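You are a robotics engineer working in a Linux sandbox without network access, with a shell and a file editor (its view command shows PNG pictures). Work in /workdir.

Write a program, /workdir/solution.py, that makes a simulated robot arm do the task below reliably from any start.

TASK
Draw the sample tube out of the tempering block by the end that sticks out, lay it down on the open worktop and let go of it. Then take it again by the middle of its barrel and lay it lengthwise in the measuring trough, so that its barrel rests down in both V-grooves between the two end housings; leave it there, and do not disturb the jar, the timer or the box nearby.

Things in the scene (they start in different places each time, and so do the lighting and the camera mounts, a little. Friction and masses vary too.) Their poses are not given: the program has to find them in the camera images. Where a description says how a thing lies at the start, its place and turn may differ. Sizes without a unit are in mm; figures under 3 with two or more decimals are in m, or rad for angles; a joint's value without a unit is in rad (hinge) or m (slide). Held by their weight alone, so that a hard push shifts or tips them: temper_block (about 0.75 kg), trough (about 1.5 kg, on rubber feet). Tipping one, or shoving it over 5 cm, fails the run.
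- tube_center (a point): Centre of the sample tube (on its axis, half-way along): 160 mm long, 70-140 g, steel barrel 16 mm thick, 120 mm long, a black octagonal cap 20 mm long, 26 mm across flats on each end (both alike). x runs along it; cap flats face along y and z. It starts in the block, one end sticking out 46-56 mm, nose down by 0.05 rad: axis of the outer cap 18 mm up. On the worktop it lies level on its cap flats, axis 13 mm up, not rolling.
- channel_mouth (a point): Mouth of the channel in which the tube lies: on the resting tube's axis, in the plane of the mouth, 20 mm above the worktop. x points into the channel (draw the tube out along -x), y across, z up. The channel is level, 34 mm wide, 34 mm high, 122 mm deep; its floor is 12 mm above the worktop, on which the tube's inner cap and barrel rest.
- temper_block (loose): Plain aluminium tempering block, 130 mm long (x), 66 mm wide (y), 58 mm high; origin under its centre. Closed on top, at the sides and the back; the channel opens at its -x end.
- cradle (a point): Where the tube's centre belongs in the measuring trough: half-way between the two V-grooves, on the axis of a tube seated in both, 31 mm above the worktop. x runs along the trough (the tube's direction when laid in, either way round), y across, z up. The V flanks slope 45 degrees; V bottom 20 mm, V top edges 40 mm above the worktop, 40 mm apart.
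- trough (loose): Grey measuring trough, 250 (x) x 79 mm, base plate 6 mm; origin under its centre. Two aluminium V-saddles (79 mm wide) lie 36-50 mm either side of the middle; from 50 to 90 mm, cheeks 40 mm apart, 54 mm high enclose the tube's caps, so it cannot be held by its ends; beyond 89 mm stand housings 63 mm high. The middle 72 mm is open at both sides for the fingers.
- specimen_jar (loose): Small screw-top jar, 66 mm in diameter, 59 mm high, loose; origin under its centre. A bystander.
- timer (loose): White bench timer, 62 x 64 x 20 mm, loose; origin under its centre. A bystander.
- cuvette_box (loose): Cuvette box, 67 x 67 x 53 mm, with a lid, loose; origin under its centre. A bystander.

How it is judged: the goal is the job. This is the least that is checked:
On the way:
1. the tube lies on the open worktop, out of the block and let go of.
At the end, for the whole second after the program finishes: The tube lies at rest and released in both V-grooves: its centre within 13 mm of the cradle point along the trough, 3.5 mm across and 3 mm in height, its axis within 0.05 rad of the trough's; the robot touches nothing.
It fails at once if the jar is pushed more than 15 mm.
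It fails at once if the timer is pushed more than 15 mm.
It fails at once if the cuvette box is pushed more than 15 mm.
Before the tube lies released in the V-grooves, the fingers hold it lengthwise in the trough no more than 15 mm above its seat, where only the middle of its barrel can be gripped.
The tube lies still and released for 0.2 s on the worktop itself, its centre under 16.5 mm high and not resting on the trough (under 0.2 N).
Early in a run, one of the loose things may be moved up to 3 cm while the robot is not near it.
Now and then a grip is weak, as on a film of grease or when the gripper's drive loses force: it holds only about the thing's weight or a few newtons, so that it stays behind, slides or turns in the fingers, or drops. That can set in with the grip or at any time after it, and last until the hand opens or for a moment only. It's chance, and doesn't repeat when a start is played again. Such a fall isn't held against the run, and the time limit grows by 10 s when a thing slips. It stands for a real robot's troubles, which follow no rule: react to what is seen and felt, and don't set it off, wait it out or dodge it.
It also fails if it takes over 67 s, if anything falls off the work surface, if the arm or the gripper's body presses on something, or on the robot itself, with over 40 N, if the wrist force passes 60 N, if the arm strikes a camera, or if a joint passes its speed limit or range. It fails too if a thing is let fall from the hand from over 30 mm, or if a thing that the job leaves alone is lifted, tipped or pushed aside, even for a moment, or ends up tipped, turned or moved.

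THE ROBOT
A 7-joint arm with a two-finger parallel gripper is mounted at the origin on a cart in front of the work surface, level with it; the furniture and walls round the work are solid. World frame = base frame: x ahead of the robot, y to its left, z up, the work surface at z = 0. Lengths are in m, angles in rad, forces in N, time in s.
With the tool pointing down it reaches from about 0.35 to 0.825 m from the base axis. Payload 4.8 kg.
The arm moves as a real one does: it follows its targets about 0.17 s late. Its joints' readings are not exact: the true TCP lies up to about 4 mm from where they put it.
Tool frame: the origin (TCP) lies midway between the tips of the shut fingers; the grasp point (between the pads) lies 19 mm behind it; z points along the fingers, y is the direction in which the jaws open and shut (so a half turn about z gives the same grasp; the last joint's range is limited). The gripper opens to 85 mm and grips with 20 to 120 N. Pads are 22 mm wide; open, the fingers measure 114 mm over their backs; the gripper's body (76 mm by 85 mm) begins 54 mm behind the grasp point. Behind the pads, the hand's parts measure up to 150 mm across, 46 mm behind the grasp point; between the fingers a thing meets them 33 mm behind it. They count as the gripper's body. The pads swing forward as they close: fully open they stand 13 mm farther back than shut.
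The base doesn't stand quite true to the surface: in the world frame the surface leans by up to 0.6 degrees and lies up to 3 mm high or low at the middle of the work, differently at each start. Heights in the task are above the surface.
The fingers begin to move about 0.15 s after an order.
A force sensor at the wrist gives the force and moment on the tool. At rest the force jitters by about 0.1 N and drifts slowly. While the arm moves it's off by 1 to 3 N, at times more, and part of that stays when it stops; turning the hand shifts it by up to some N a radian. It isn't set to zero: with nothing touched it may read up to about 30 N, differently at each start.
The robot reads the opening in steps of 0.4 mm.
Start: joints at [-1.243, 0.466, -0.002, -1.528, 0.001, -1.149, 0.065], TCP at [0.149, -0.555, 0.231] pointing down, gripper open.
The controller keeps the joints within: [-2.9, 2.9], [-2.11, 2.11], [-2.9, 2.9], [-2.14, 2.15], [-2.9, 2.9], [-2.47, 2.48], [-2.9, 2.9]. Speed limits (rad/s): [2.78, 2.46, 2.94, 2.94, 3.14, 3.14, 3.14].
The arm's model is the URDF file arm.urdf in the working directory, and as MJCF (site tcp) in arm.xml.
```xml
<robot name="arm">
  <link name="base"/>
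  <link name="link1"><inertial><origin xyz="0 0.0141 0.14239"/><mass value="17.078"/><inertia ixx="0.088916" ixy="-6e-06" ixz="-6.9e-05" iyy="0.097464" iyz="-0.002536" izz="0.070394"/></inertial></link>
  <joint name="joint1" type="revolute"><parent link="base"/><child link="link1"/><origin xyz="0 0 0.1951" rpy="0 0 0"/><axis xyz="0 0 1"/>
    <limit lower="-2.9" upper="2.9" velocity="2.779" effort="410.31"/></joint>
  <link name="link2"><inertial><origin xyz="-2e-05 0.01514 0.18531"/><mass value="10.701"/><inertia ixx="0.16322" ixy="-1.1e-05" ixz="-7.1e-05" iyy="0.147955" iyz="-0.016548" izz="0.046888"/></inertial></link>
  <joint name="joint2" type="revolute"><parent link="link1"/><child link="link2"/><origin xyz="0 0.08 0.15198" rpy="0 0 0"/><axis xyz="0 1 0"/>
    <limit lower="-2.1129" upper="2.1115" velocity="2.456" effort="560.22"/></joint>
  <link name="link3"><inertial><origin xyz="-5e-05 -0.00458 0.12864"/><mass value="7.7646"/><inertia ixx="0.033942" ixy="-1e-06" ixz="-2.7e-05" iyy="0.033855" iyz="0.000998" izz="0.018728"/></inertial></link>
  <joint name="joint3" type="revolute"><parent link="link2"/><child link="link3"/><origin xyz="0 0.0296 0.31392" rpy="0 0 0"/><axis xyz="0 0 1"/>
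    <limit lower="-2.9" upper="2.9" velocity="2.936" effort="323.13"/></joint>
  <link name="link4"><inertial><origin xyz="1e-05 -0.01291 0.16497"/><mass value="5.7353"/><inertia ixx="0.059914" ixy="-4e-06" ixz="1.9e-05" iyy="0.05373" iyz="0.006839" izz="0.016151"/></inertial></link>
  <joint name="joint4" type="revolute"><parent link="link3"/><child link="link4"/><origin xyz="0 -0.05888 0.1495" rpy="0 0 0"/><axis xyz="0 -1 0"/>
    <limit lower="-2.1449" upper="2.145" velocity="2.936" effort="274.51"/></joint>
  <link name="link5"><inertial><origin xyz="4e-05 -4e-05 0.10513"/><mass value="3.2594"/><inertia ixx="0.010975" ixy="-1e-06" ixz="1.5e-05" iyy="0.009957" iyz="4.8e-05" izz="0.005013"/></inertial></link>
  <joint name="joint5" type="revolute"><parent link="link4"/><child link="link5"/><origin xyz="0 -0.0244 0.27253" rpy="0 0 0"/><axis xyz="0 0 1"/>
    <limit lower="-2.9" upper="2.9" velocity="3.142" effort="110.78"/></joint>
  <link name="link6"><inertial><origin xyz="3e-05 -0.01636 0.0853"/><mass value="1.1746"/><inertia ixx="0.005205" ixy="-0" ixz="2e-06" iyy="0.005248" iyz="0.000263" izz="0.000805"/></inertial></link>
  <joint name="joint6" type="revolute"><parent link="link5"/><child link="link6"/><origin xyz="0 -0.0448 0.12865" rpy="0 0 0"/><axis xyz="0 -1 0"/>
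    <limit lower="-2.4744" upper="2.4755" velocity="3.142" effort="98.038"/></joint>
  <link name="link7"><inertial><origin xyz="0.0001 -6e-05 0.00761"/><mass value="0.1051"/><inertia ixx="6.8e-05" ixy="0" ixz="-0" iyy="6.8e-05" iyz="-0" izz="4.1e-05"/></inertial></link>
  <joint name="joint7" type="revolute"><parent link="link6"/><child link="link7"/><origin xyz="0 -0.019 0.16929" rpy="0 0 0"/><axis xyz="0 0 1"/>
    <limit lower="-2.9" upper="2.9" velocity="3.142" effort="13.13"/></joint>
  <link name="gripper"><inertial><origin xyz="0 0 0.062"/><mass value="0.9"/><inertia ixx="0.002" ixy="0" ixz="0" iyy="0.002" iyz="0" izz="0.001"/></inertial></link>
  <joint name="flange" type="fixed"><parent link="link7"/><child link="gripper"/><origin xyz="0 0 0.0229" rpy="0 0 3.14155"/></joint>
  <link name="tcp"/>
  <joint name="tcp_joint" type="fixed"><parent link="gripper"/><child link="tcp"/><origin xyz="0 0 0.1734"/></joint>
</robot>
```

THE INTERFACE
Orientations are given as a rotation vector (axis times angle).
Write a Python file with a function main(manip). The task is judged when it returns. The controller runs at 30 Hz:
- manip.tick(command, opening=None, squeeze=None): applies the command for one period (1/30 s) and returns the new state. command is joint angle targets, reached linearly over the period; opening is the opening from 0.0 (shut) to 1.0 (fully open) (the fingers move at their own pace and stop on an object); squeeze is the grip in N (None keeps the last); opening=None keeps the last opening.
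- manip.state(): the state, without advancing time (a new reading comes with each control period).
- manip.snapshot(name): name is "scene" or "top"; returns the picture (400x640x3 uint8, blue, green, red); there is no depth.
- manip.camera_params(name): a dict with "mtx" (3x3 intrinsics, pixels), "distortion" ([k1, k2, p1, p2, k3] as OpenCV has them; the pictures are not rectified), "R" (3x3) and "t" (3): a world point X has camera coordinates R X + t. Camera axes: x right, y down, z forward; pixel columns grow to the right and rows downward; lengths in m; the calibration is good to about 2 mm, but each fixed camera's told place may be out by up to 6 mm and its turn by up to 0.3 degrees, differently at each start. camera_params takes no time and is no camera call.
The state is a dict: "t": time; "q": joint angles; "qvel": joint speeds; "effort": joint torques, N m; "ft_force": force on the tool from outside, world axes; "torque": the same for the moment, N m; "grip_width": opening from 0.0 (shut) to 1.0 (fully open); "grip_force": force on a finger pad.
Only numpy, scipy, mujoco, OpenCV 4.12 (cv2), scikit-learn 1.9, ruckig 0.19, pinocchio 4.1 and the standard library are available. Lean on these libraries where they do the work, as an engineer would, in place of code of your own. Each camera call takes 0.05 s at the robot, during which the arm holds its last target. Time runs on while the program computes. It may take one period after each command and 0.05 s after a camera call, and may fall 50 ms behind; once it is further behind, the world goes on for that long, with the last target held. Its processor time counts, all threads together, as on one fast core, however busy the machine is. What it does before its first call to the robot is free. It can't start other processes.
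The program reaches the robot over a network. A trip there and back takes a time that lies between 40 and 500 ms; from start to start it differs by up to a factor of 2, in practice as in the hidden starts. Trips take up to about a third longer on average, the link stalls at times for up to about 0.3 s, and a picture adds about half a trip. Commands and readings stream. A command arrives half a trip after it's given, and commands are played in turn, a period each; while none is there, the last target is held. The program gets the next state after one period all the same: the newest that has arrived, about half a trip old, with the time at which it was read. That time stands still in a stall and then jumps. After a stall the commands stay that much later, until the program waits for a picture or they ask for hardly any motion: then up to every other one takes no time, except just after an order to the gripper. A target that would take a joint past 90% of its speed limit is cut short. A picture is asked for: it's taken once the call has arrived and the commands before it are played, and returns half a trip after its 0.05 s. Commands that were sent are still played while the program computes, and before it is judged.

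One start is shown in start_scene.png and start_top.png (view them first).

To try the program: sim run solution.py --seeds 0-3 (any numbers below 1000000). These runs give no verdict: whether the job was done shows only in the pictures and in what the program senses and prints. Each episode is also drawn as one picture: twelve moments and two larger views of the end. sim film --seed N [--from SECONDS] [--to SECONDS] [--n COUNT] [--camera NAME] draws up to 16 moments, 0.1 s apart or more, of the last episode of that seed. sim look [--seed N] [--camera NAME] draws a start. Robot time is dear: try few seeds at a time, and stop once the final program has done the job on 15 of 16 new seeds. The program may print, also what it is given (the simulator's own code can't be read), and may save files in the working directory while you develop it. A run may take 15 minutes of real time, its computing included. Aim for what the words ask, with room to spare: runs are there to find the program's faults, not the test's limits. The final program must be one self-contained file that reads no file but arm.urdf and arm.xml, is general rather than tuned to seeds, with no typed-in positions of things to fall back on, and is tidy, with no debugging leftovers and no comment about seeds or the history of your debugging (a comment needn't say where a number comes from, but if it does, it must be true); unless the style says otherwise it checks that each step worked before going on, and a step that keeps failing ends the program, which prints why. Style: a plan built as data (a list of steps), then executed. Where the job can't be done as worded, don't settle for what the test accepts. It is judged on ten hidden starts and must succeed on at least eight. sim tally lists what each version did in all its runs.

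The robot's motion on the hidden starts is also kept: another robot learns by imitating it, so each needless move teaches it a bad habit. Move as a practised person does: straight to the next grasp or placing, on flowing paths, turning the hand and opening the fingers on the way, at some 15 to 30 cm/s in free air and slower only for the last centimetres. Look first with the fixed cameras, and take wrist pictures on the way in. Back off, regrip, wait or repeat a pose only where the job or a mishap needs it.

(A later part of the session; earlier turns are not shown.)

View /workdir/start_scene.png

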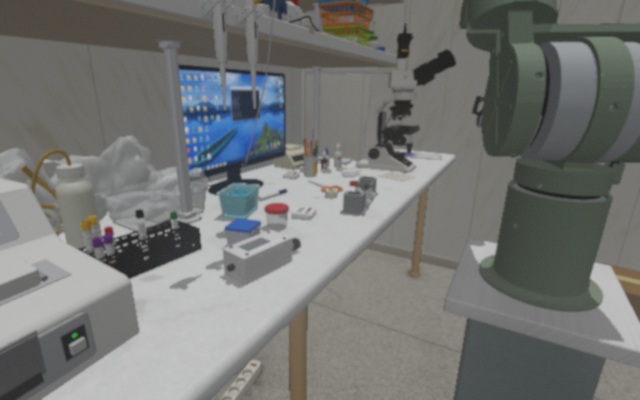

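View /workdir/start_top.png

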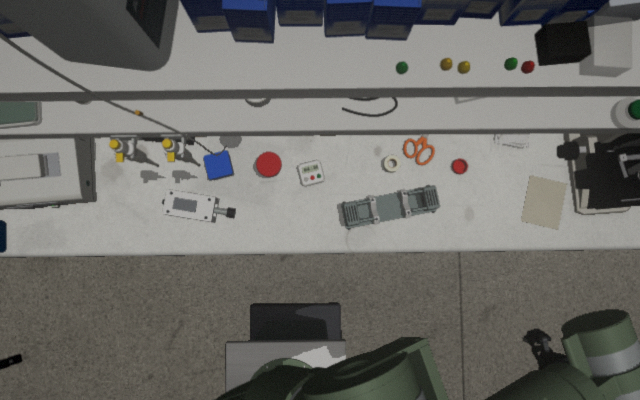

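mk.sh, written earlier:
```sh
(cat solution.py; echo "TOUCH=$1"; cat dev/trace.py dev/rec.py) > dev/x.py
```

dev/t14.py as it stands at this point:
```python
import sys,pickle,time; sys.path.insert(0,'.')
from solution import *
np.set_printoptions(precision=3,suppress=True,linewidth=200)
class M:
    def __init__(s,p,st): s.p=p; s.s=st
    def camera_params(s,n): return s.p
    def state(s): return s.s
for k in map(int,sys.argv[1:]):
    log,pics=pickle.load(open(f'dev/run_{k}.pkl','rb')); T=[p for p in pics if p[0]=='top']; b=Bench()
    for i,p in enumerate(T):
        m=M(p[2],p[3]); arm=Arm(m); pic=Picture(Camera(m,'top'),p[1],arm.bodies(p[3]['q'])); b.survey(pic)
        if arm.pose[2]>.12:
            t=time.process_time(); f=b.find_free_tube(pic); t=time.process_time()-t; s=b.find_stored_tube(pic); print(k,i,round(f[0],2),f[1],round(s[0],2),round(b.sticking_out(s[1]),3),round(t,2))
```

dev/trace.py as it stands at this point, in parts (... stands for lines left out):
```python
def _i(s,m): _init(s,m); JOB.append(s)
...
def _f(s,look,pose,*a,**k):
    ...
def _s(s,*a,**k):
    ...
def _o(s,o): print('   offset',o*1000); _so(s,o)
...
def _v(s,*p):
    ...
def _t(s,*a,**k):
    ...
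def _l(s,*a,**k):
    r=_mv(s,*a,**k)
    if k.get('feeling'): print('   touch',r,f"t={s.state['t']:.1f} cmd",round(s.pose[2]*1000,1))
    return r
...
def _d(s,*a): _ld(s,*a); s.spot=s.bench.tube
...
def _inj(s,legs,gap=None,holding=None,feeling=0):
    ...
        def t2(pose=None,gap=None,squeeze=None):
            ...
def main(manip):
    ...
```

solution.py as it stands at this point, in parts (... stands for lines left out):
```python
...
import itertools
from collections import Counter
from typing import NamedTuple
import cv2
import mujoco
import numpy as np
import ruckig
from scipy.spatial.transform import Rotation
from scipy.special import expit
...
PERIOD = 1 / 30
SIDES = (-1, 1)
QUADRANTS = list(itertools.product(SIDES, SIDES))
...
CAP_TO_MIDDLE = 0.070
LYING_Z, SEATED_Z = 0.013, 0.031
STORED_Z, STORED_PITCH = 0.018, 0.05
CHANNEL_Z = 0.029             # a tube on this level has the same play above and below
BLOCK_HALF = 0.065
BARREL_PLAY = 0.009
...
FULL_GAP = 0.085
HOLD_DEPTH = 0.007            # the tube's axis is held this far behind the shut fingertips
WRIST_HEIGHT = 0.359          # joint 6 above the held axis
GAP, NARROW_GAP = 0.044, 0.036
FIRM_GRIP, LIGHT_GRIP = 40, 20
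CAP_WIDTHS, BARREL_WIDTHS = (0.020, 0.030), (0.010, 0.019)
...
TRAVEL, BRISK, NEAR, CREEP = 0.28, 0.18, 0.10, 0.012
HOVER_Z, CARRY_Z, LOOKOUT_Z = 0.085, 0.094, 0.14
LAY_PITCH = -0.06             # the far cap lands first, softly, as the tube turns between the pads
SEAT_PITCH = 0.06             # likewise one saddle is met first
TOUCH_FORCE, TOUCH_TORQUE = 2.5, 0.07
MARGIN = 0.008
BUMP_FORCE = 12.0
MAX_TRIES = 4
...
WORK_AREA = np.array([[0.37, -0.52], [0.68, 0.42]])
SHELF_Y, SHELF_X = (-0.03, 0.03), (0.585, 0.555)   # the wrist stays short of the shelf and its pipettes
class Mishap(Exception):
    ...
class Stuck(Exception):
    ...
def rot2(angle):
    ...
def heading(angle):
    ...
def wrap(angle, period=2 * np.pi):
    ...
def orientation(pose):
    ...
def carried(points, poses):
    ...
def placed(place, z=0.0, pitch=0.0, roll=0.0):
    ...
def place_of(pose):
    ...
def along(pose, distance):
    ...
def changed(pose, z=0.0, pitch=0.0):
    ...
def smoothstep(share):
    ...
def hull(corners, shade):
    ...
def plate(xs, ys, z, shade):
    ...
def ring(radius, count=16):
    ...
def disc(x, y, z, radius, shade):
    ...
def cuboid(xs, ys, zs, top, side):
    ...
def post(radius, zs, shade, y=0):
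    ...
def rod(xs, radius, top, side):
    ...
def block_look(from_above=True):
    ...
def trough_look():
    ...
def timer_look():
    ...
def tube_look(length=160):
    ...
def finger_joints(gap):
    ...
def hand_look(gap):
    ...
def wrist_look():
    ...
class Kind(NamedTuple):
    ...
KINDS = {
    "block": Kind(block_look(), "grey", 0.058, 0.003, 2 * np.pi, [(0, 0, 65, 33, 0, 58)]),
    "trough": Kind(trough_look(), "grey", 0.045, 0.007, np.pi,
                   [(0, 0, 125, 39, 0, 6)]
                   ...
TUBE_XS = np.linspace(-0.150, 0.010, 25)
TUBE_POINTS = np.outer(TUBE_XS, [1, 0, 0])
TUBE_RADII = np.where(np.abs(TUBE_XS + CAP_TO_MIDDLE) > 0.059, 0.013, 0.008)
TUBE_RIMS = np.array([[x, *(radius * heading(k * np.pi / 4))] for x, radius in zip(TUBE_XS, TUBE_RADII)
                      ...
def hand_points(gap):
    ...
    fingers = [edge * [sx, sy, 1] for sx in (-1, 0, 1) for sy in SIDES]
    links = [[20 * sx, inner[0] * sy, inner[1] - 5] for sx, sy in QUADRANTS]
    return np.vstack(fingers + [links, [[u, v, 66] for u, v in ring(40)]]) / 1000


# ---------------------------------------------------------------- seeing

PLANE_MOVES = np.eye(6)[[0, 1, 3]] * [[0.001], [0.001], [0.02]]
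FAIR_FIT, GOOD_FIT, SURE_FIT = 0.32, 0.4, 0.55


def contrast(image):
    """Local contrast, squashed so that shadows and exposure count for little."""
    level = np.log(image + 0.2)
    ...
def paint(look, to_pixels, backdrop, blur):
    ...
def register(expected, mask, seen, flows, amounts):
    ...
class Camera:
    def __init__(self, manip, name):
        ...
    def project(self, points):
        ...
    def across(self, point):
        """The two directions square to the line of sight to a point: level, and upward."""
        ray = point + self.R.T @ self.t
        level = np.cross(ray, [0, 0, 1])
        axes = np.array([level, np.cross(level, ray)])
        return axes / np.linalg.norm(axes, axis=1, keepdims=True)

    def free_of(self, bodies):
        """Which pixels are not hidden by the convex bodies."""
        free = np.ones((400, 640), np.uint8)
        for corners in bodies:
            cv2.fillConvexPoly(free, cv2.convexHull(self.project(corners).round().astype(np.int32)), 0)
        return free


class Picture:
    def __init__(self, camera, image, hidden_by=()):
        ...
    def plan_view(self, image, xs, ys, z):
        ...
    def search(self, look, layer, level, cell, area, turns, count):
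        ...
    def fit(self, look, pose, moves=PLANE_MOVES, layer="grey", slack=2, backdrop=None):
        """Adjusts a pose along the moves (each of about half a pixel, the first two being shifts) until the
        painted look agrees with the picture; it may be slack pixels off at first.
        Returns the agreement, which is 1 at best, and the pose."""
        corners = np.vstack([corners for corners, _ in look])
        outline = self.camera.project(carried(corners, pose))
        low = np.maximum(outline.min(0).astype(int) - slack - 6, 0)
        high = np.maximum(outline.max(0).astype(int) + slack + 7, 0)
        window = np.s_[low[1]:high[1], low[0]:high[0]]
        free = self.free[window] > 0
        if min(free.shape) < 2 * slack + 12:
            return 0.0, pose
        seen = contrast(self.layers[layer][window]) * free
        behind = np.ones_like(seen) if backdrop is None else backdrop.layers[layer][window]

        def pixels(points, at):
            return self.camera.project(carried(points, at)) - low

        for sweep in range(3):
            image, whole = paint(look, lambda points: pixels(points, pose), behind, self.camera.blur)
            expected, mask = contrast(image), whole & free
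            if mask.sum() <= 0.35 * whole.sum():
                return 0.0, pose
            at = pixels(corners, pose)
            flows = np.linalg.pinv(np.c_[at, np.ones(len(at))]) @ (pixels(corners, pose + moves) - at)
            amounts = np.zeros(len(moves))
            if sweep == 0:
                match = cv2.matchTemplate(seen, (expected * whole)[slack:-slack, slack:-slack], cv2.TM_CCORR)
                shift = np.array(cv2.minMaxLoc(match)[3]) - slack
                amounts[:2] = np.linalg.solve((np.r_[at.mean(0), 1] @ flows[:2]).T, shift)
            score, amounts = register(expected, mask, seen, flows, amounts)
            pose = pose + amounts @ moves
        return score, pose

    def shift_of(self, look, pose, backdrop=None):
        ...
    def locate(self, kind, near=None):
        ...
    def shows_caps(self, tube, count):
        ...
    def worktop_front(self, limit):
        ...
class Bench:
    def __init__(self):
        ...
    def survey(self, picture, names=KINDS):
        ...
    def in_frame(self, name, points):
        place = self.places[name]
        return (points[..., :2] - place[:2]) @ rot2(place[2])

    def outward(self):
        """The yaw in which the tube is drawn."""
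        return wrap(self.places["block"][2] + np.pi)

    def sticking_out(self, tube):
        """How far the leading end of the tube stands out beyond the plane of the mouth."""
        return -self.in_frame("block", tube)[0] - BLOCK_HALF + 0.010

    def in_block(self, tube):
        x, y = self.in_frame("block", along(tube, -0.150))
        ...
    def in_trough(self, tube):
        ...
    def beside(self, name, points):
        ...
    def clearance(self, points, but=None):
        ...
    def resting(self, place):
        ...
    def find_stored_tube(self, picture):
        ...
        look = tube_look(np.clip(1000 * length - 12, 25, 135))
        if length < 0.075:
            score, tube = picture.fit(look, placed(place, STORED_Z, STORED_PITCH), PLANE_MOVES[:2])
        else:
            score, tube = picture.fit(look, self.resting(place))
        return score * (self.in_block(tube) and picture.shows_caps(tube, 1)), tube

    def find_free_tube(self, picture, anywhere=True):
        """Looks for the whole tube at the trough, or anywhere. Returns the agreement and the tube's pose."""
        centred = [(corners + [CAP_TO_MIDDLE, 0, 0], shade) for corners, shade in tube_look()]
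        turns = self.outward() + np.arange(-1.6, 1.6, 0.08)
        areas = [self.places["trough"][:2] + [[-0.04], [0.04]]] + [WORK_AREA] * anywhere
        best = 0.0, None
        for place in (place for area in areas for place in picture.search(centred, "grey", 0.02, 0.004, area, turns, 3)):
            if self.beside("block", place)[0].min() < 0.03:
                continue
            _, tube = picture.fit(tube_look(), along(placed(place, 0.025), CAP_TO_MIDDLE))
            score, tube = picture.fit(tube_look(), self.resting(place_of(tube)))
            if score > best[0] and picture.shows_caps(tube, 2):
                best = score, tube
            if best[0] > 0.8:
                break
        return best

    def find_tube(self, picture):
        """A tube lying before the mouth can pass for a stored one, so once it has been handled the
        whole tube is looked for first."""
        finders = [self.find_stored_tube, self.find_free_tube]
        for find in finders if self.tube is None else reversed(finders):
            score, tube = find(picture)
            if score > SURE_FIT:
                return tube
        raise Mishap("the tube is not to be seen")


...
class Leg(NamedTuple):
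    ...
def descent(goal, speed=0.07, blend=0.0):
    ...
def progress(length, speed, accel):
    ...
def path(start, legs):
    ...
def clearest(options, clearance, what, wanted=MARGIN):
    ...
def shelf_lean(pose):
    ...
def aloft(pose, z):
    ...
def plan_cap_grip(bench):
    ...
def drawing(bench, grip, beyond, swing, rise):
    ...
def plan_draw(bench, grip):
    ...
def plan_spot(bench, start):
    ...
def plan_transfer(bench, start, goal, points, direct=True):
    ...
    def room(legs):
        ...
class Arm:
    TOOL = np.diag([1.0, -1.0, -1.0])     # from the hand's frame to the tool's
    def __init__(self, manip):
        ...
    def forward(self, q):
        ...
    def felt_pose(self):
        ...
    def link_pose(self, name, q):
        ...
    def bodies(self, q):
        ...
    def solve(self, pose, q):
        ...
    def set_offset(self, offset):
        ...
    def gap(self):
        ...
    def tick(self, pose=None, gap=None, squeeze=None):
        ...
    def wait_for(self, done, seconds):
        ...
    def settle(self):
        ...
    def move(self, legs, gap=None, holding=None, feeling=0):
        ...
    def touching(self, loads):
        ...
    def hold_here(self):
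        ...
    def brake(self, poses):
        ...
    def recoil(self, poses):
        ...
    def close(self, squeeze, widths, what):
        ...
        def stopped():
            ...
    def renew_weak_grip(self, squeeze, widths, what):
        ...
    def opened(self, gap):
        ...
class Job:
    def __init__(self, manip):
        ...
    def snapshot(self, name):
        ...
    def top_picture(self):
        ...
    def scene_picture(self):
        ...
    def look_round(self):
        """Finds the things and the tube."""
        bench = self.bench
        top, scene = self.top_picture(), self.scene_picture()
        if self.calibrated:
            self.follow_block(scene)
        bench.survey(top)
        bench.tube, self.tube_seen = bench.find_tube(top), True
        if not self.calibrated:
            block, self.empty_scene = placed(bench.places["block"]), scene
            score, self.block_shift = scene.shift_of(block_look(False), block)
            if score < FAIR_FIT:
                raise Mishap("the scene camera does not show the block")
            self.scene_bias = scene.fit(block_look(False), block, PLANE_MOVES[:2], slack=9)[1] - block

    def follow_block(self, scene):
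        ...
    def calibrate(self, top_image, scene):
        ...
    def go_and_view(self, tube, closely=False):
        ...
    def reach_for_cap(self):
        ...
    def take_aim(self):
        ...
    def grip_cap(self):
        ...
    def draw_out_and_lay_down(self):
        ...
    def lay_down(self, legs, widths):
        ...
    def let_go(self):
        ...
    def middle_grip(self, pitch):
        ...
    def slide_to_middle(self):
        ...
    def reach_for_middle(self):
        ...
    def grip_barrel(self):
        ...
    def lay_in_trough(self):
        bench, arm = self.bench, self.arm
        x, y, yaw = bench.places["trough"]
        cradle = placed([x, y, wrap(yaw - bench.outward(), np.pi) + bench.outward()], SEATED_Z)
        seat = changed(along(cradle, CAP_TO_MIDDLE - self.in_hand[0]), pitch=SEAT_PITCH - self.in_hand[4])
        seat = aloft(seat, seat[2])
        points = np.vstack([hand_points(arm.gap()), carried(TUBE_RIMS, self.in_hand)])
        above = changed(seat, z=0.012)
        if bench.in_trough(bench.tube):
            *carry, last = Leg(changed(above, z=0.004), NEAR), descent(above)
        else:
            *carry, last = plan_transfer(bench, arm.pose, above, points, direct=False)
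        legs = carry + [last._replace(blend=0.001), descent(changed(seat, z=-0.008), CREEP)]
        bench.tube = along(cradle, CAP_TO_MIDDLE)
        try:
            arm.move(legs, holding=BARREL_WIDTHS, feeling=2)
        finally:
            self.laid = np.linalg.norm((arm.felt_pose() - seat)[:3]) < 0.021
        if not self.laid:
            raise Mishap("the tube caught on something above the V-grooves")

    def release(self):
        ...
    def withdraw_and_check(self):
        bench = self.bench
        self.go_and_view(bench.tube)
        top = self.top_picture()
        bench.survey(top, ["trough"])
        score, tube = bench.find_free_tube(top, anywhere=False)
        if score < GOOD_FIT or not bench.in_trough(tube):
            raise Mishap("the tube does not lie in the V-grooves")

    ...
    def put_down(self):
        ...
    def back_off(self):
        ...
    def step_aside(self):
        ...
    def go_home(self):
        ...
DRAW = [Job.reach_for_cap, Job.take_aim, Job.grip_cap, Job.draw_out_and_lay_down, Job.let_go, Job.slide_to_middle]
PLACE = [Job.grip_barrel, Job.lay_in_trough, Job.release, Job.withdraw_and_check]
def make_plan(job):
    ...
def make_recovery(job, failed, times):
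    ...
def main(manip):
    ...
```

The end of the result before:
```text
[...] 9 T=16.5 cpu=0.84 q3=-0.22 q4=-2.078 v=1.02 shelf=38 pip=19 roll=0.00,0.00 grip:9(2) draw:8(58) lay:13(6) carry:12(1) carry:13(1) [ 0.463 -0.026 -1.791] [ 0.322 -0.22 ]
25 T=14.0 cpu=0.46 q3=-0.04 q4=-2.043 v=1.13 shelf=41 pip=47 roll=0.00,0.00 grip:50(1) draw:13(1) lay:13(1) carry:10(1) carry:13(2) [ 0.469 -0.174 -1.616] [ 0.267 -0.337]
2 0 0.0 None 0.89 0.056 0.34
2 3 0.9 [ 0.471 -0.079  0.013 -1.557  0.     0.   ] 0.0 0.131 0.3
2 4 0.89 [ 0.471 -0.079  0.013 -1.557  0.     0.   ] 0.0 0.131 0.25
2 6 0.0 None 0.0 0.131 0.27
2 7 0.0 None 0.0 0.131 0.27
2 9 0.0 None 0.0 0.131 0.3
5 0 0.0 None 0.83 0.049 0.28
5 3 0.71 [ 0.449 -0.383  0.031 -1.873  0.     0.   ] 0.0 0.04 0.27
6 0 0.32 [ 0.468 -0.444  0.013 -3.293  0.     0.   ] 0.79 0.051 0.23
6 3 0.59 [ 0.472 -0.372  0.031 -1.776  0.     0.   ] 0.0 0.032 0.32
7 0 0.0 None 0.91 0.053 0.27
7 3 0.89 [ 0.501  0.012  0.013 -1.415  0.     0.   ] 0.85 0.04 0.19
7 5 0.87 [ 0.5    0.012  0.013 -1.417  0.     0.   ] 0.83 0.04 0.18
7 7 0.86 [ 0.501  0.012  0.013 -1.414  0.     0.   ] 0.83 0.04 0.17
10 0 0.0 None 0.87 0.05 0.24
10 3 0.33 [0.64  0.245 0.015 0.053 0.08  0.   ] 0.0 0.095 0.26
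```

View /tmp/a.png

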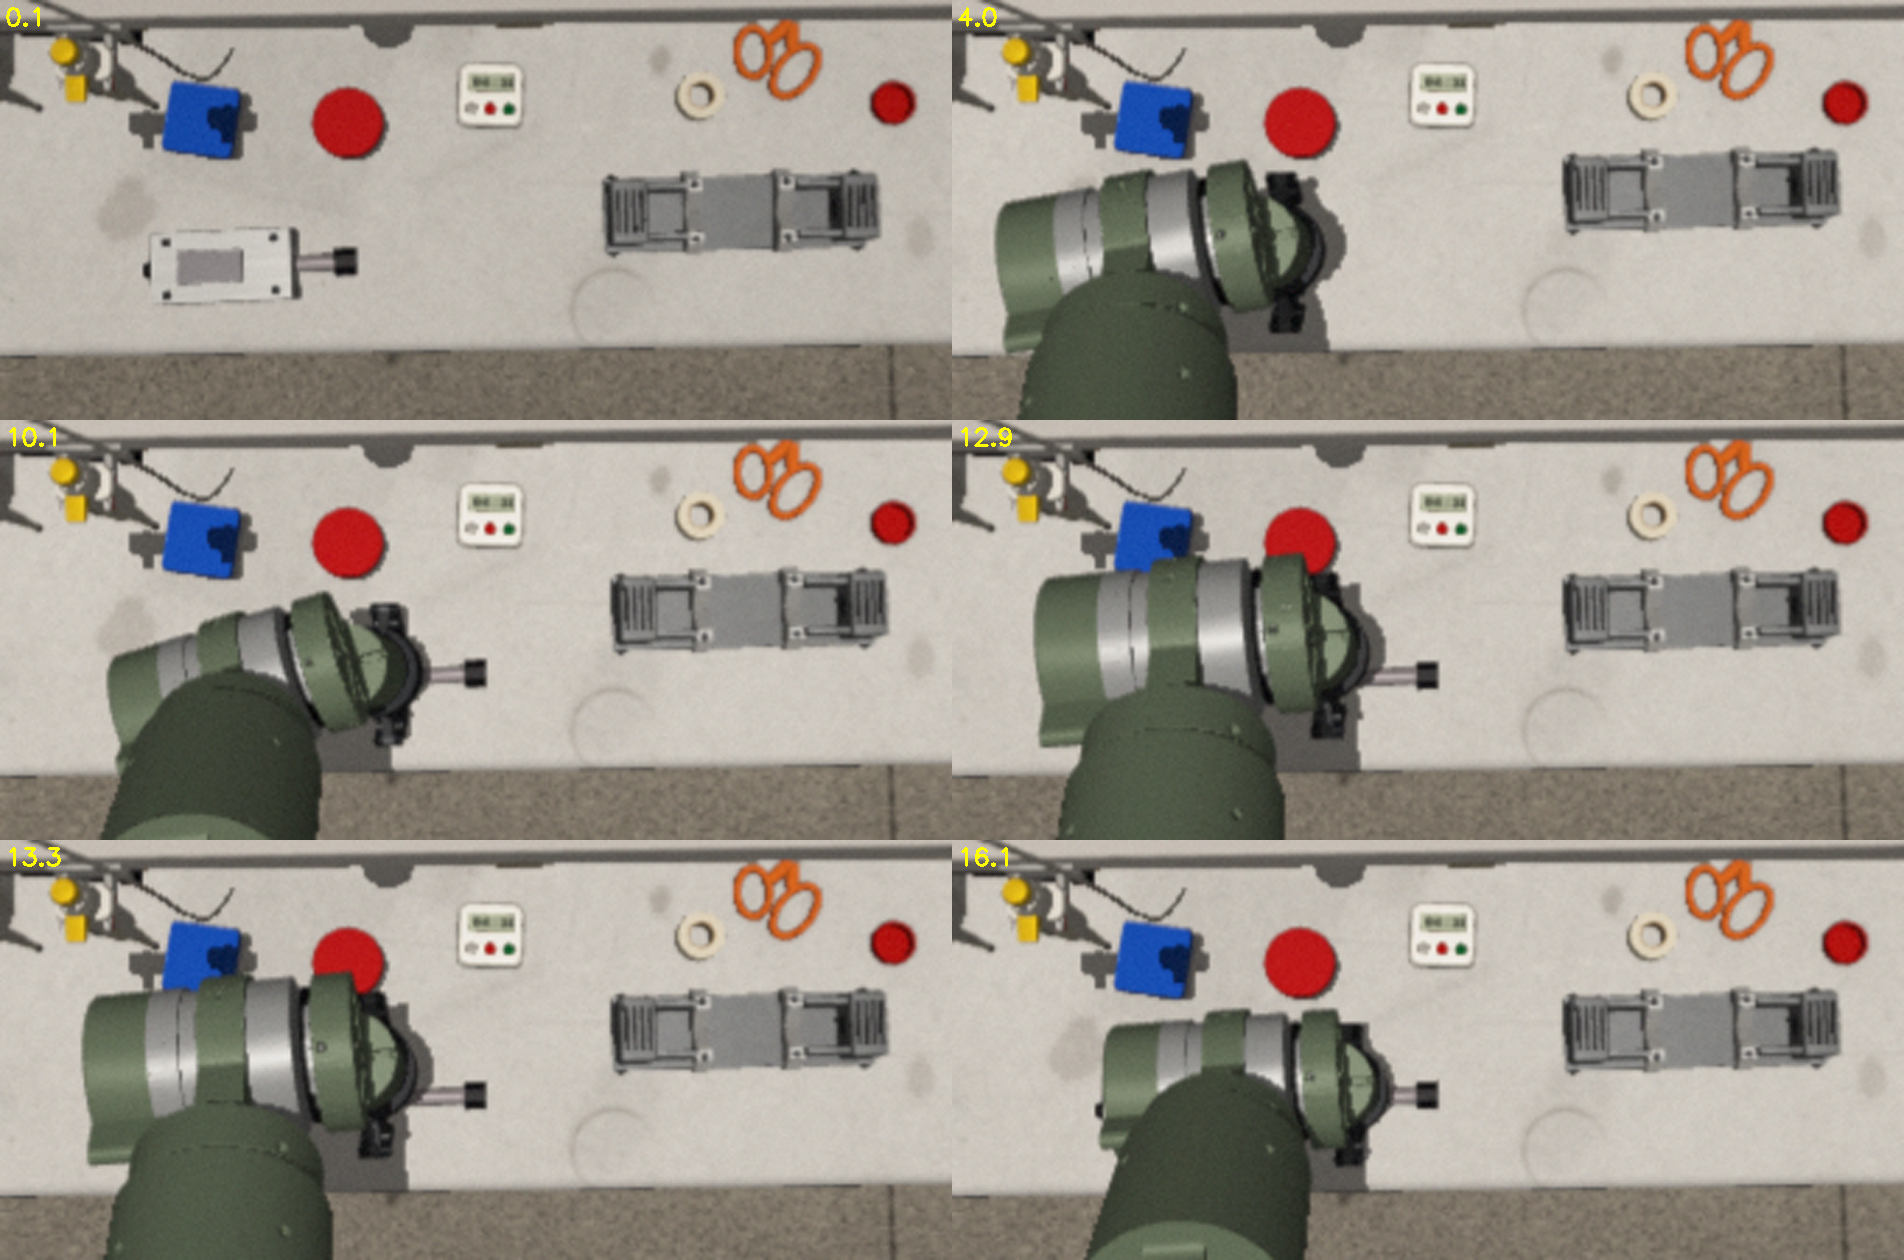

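```bash
cd /workdir && export OMP_NUM_THREADS=1 OPENBLAS_NUM_THREADS=1; cat > /tmp/e.py <<'E'
exec(open('dev/ed.py').read())
R("backdrop.layers[layer][window]","backdrop[window]")
R("self.empty_scene = placed(bench.places[\"block\"]), scene","self.empty_scene = placed(bench.places[\"block\"]), scene.layers[\"grey\"]")
R("""    def free_of(self, bodies):""","""    def sketch(self, look, pose):
        \"\"\"The image that a look makes on the bare worktop.\"\"\"
        return paint(look, lambda points: self.project(carried(points, pose)), np.ones(IMAGE, np.float32), self.blur)[0]

    def free_of(self, bodies):""")
R("free = np.ones((400, 640), np.uint8)","free = np.ones(IMAGE, np.uint8)")
R("PLANE_MOVES = np.eye","IMAGE = (400, 640)\nPLANE_MOVES = np.eye")
W()
E
python /tmp/e.py; cat > dev/t18.py <<'E'
import sys,pickle,time; sys.path.insert(0,'.')
from solution import *
np.set_printoptions(precision=1,suppress=True,linewidth=200)
class M:
    def __init__(s,p,st): s.p=p; s.s=st
    def camera_params(s,n): return s.p
    def state(s): return s.s
for k in map(int,sys.argv[1:]):
    log,pics=pickle.load(open(f'dev/run_{k}.pkl','rb')); T=[p for p in pics if p[0]=='top']; b=Bench(); prev=None
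    for i,p in enumerate(T[:4]):
        m=M(p[2],p[3]); arm=Arm(m); pic=Picture(Camera(m,'top'),p[1],arm.bodies(p[3]['q'])); b.survey(pic)
        if i>=2:
            t=time.process_time(); sk=pic.camera.sketch(trough_look(),placed(b.places['trough'])); t=time.process_time()-t
            c=along(placed(b.places['trough'],SEATED_Z),.07); out=[]
            for bd in (None,sk,prev.layers['grey']):
                s,tube=pic.fit(tube_look(),c,slack=4,backdrop=bd); out+=[round(s,2),np.r_[b.in_frame('trough',along(tube,-.07)),tube[3]-c[3]]*1e3,pic.shows_caps(tube,2)]
            print(k,i,*out,round(t,3))
        prev=pic
E
python dev/t18.py 2 4 5 6 10
```

```text
2 2 0.19 [-9.2 -8.8 -2.1] False 0.38 [-9.4 -9.   0.6] False 0.41 [ 6.3 -9.7 -1.6] False 0.045
2 3 0.2 [-9.4 -8.9 -2. ] False 0.38 [-9.2 -9.  -0.8] False 0.41 [ 6.3 -9.7 -1.9] False 0.039
4 2 0.26 [-11.1  -8.8   3.7] False 0.39 [-10.8  -8.5   3.7] False 0.39 [ 3.3 -9.2  2.4] False 0.028
4 3 0.7 [-2.2  1.1  0.2] True 0.81 [-2.4  0.9  1.5] True 0.82 [-1.7  0.8 -0.1] True 0.029
5 2 0.2 [ 6.5 -9.4  9.2] False 0.37 [ 6.6 -9.1 10.6] False 0.44 [ 6.2 -8.9 11.8] False 0.022
5 3 0.71 [-1.2  1.1  5. ] True 0.77 [-1.2  1.1  4.1] True 0.82 [-1.2  1.   2.5] True 0.016
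6 2 0.29 [ 6.6 -9.4  7.9] False 0.41 [ 6.7 -8.7  7.9] False 0.52 [ 5.5 -8.9 12.2] False 0.017
6 3 0.59 [-6.7  0.4  7. ] True 0.76 [-4.1  0.8  3.1] True 0.74 [-1.6  0.6  2.3] True 0.03
10 2 0.29 [-8.5 -9.7 -4.6] False 0.42 [-7.7 -9.5 -0.8] False 0.41 [ 2.3 -9.5  4.3] False 0.019
10 3 0.46 [-0.7  0.6  3.2] True 0.69 [-0.5  0.2  4. ] True 0.68 [-0.9  0.2  3.2] True 0.016
```

```bash
cd /workdir && export OMP_NUM_THREADS=1 OPENBLAS_NUM_THREADS=1; cat > /tmp/e.py <<'E'
exec(open('dev/ed.py').read())
SEC("    def find_free_tube(","    def find_tube(",'''    def tube_guesses(self, picture):
        """Poses at which a free tube may lie: in the V-grooves, about the trough, anywhere."""
        yield self.cradled()
        centred = [(corners + [CAP_TO_MIDDLE, 0, 0], shade) for corners, shade in tube_look()]
        turns = self.outward() + np.arange(-1.6, 1.6, 0.08)
        for area in (WORK_AREA, self.places["trough"][:2] + [[-0.08, -0.16], [0.08, 0.16]]):
            for place in picture.search(centred, "grey", 0.02, 0.004, area, turns, 4):
                if self.beside("block", place)[0].min() > 0.03:
                    yield along(placed(place, 0.025), CAP_TO_MIDDLE)

    def find_free_tube(self, picture, guesses=None):
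        """Looks for the whole tube. Returns the agreement and the tube's pose."""
        backdrop = picture.camera.sketch(trough_look(), placed(self.places["trough"]))
        best = 0.0, None
        for guess in guesses or self.tube_guesses(picture):
            _, tube = picture.fit(tube_look(), guess, slack=3, backdrop=backdrop)
            score, tube = picture.fit(tube_look(), self.resting(place_of(tube)), backdrop=backdrop)
            if score > best[0] and picture.shows_caps(tube, 2):
                best = score, tube
            if best[0] > 0.68:
                break
        return best

''')
R("""    def sticking_out(self, tube):""","""    def cradled(self):
        \"\"\"The pose of the tube when it is seated in the trough.\"\"\"
        x, y, yaw = self.places["trough"]
        return along(placed([x, y, wrap(yaw - self.outward(), np.pi) + self.outward()], SEATED_Z), CAP_TO_MIDDLE)

    def sticking_out(self, tube):""")
R("""        x, y, yaw = bench.places["trough"]
        cradle = placed([x, y, wrap(yaw - bench.outward(), np.pi) + bench.outward()], SEATED_Z)
        seat = changed(along(cradle, CAP_TO_MIDDLE - self.in_hand[0]), pitch=SEAT_PITCH - self.in_hand[4])
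""","""        seat = changed(along(bench.cradled(), -self.in_hand[0]), pitch=SEAT_PITCH - self.in_hand[4])
""")
R("bench.tube = along(cradle, CAP_TO_MIDDLE)","bench.tube = bench.cradled()")
R("""bench.find_free_tube(top, anywhere=False)
        if score < GOOD_FIT or""","""bench.find_free_tube(top, [bench.cradled()])
        if score < GOOD_FIT or""")
W()
E
python /tmp/e.py; python dev/t14.py 2 4 5 6 7 10; sed -n '/^def main/,$p' dev/trace.py | head -3
```

```text
2 0 0.0 None 0.89 0.056 0.42
2 3 0.9 [ 0.471 -0.079  0.013 -1.557  0.     0.   ] 0.0 0.131 0.19
2 4 0.89 [ 0.471 -0.079  0.013 -1.557  0.     0.   ] 0.0 0.131 0.2
2 6 0.86 [ 0.471 -0.078  0.013 -1.551  0.     0.   ] 0.0 0.131 0.2
2 7 0.86 [ 0.471 -0.077  0.013 -1.552  0.     0.   ] 0.0 0.131 0.19
2 9 0.91 [ 0.47  -0.076  0.013 -1.572  0.     0.   ] 0.0 0.131 0.22
4 0 0.0 None 0.93 0.051 0.38
4 3 0.81 [ 0.502 -0.333  0.031 -1.588  0.     0.   ] 0.0 0.038 0.05
5 0 0.0 None 0.83 0.049 0.38
5 3 0.77 [ 0.449 -0.383  0.031 -1.873  0.     0.   ] 0.0 0.04 0.04
6 0 0.36 [ 0.468 -0.445  0.013 -3.291  0.     0.   ] 0.79 0.051 0.4
6 3 0.75 [ 0.471 -0.371  0.031 -1.782  0.     0.   ] 0.0 0.032 0.09
7 0 0.3 [ 0.602 -0.454  0.014 -0.671  0.04   0.   ] 0.91 0.053 0.4
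7 3 0.89 [ 0.5    0.012  0.013 -1.415  0.     0.   ] 0.85 0.04 0.16
7 5 0.87 [ 0.501  0.012  0.013 -1.416  0.     0.   ] 0.83 0.04 0.14
7 7 0.86 [ 0.501  0.012  0.013 -1.414  0.     0.   ] 0.83 0.04 0.13
10 0 0.4 [ 0.45  -0.46   0.074 -1.853 -0.282  0.   ] 0.87 0.05 0.33
10 3 0.69 [ 0.441 -0.469  0.031 -1.817  0.     0.   ] 0.0 0.095 0.06
def main(manip):
    _m0(manip); j=JOB[0]; arm=j.arm; print(f"   end t={arm.state['t']:.1f}")
    G=[(l[3]['t'],l[3]['grip_force'],l[3]['grip_width']) for l in manip.log]; W=[g for k,g in enumerate(G[:-3]) if .1<g[2]<.34 and all(x[1]<15 and abs(x[2]-g[2])<.03 for x in G[k:k+3])]
```

```bash
cd /workdir && sed -i "s/print('   touch',r,/print('   touch',/" dev/trace.py && sh dev/mk.sh 0 "{CAP_WIDTHS:0.04,BARREL_WIDTHS:0.0005}" && sim run dev/x.py --seeds 14; sh dev/mk.sh 0 "{BARREL_WIDTHS:0.10}" && sim run dev/x.py --seeds 33
```

```text
seed 14: ran (33.72 s, 1.14 s of it while the program computed)
  peaks (forces smoothed over 0.04 s; joint_speed as a share of its limit): {'wrist_N': 9.99, 'joint_speed': 0.39}
  printed:
       shift 0.79 [-0.4 -0.9]
       fit calibrate 0.64 [-1.7  8.5  0.   0. ]
       shift 0.84 [-3.5 -1.2]
       offset [ 1.8 -8.2 -3.1]
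       moved trough [21.3 -5.3  3.3]
       INJECT 6.9917
    draw_out_and_lay_down: the tube slipped out of the fingers
       moved box [  1.    0.3 -20.9]
       moved box [-1.2 -0.3 29.5]
       touch t=16.5 cmd 23.4
       fit grip_barrel 0.93 [1.5 0.2 0.  0. ]
       offset [ 0.3 -8.3 -3.1]
       INJECT 18.7667
    lay_in_trough: the tube slipped out of the fingers
    put_down: the tube slipped out of the fingers
       moved box [  0.6   0.5 -42.2]
    look_round: the tube is not to be seen
       moved block [-0.5 -1.8 24.4]
       moved box [-0.5 -0.6 32.3]
       free tube 0.84 [  488.1   -27.1    13.  -1535.6     0.      0. ] [341.2 136.6]
       fit grip_barrel 0.95 [1.2 0.7 0.  0. ]
       offset [-0.9 -8.3 -3.1]
       touch t=29.9 cmd 37.0
       free tube 0.73 [  510.2  -391.1    31.  -1828.7     0.      0. ] [-1.8  1.3]
    The tube lies in the V-grooves.
       end t=32.3
       WEAK 18.5-19.1
    saved 11
seed 14 drawn, picture: /workdir/pics/film_13_14.png
1 run
seed 33: ran (23.18 s, 1.27 s of it while the program computed)
  peaks (forces smoothed over 0.04 s; joint_speed as a share of its limit): {'wrist_N': 8.98, 'joint_speed': 0.43}
  printed:
       shift 0.71 [ 8.1 -0.1]
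       fit calibrate 0.59 [1.4 3.5 0.  0. ]
       shift 0.81 [5.  3.1]
       offset [-1.5 -3.3 -4.1]
       moved trough [ 1.4 17.5  0.6]
       touch t=9.0 cmd 22.7
       fit grip_barrel 0.90 [ 0.7 -1.7  0.   0. ]
       offset [-2.4 -3.2 -4.1]
       INJECT 12.0417
    lay_in_trough: the tube slipped out of the fingers
       moved timer [-1.1 -0.6 25.5]
    look_round: the tube is not to be seen
       moved timer [  1.1   0.6 -25.7]
    look_round: the tube is not to be seen
    look_round: the tube is not to be seen
    look_round: the tube is not to be seen
    Giving up: look_round has failed 4 times.
       end t=21.6
       WEAK 12.3-12.4
    saved 12
seed 33 drawn, picture: /workdir/pics/film_14_33.png
1 run
```

View /workdir/pics/film_13_14.png

```bash
cd /workdir && python dev/pics.py 11; cp /tmp/a.png /tmp/b.png; python dev/pics.py 12; cat dev/pics.py
```

View /tmp/b.png

View /tmp/a.png

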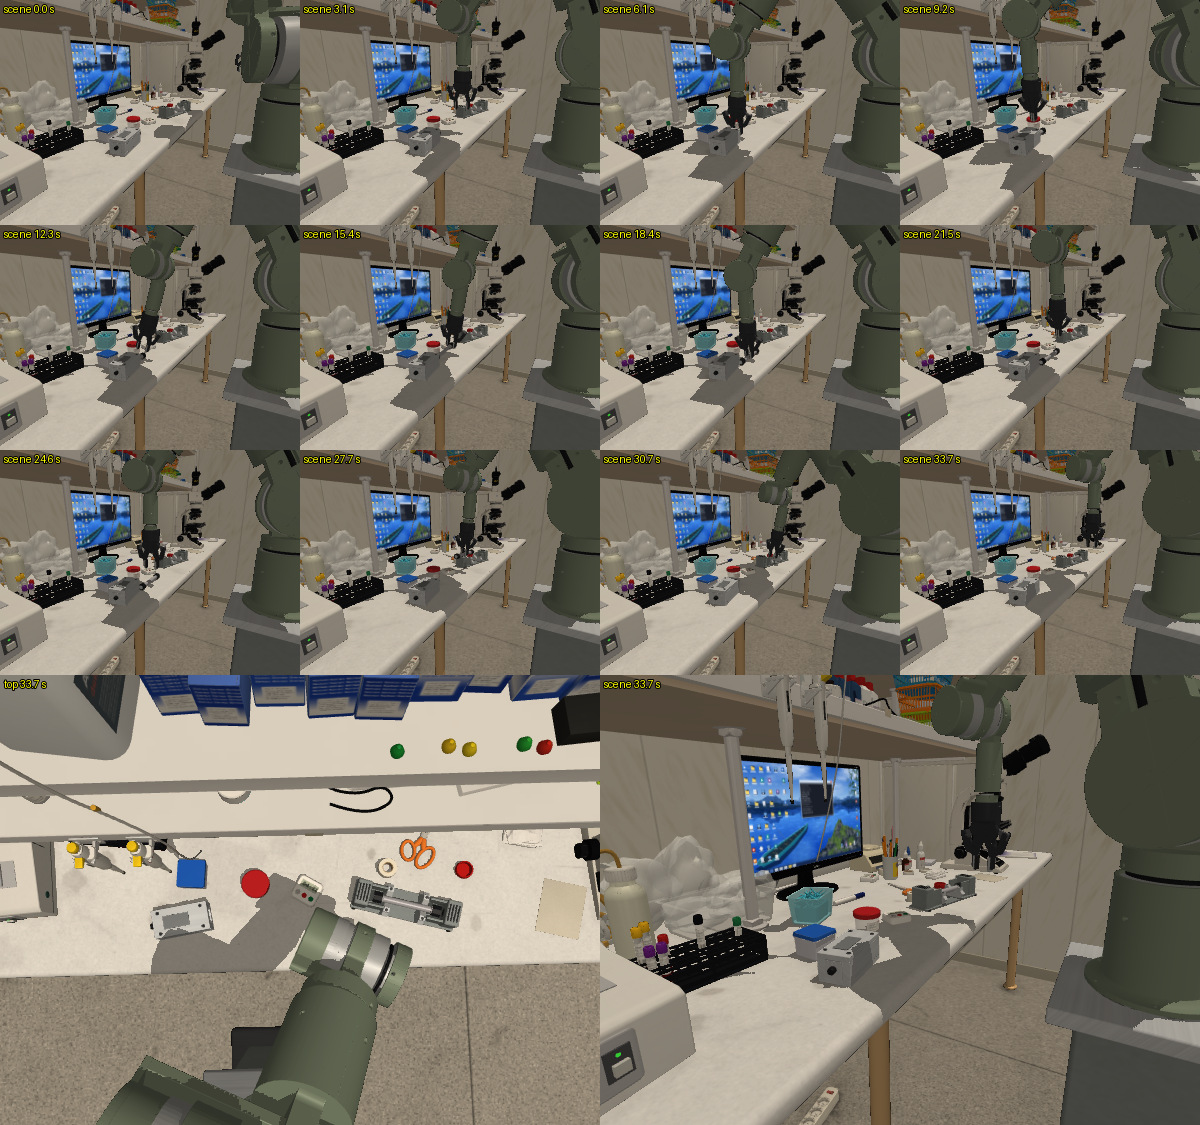

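```text
import pickle,cv2,numpy as np,sys
log,pics=pickle.load(open(f'dev/run_{sys.argv[1]}.pkl','rb'))
T=[p for p in pics if p[0]=='top']; T=[T[int(i)] for i in sys.argv[2:]] or T[:6]
I=[cv2.putText(cv2.resize(p[1][130:280,150:490],None,fx=2.8,fy=2.8,interpolation=cv2.INTER_CUBIC),f"{p[3]['t']:.1f}",(5,25),0,.8,(0,255,255),2) for p in T]
I+=[I[0]*0]*(len(I)%2)
cv2.imwrite('/tmp/a.png',np.vstack([np.hstack(I[i:i+2]) for i in range(0,len(I),2)]))
```

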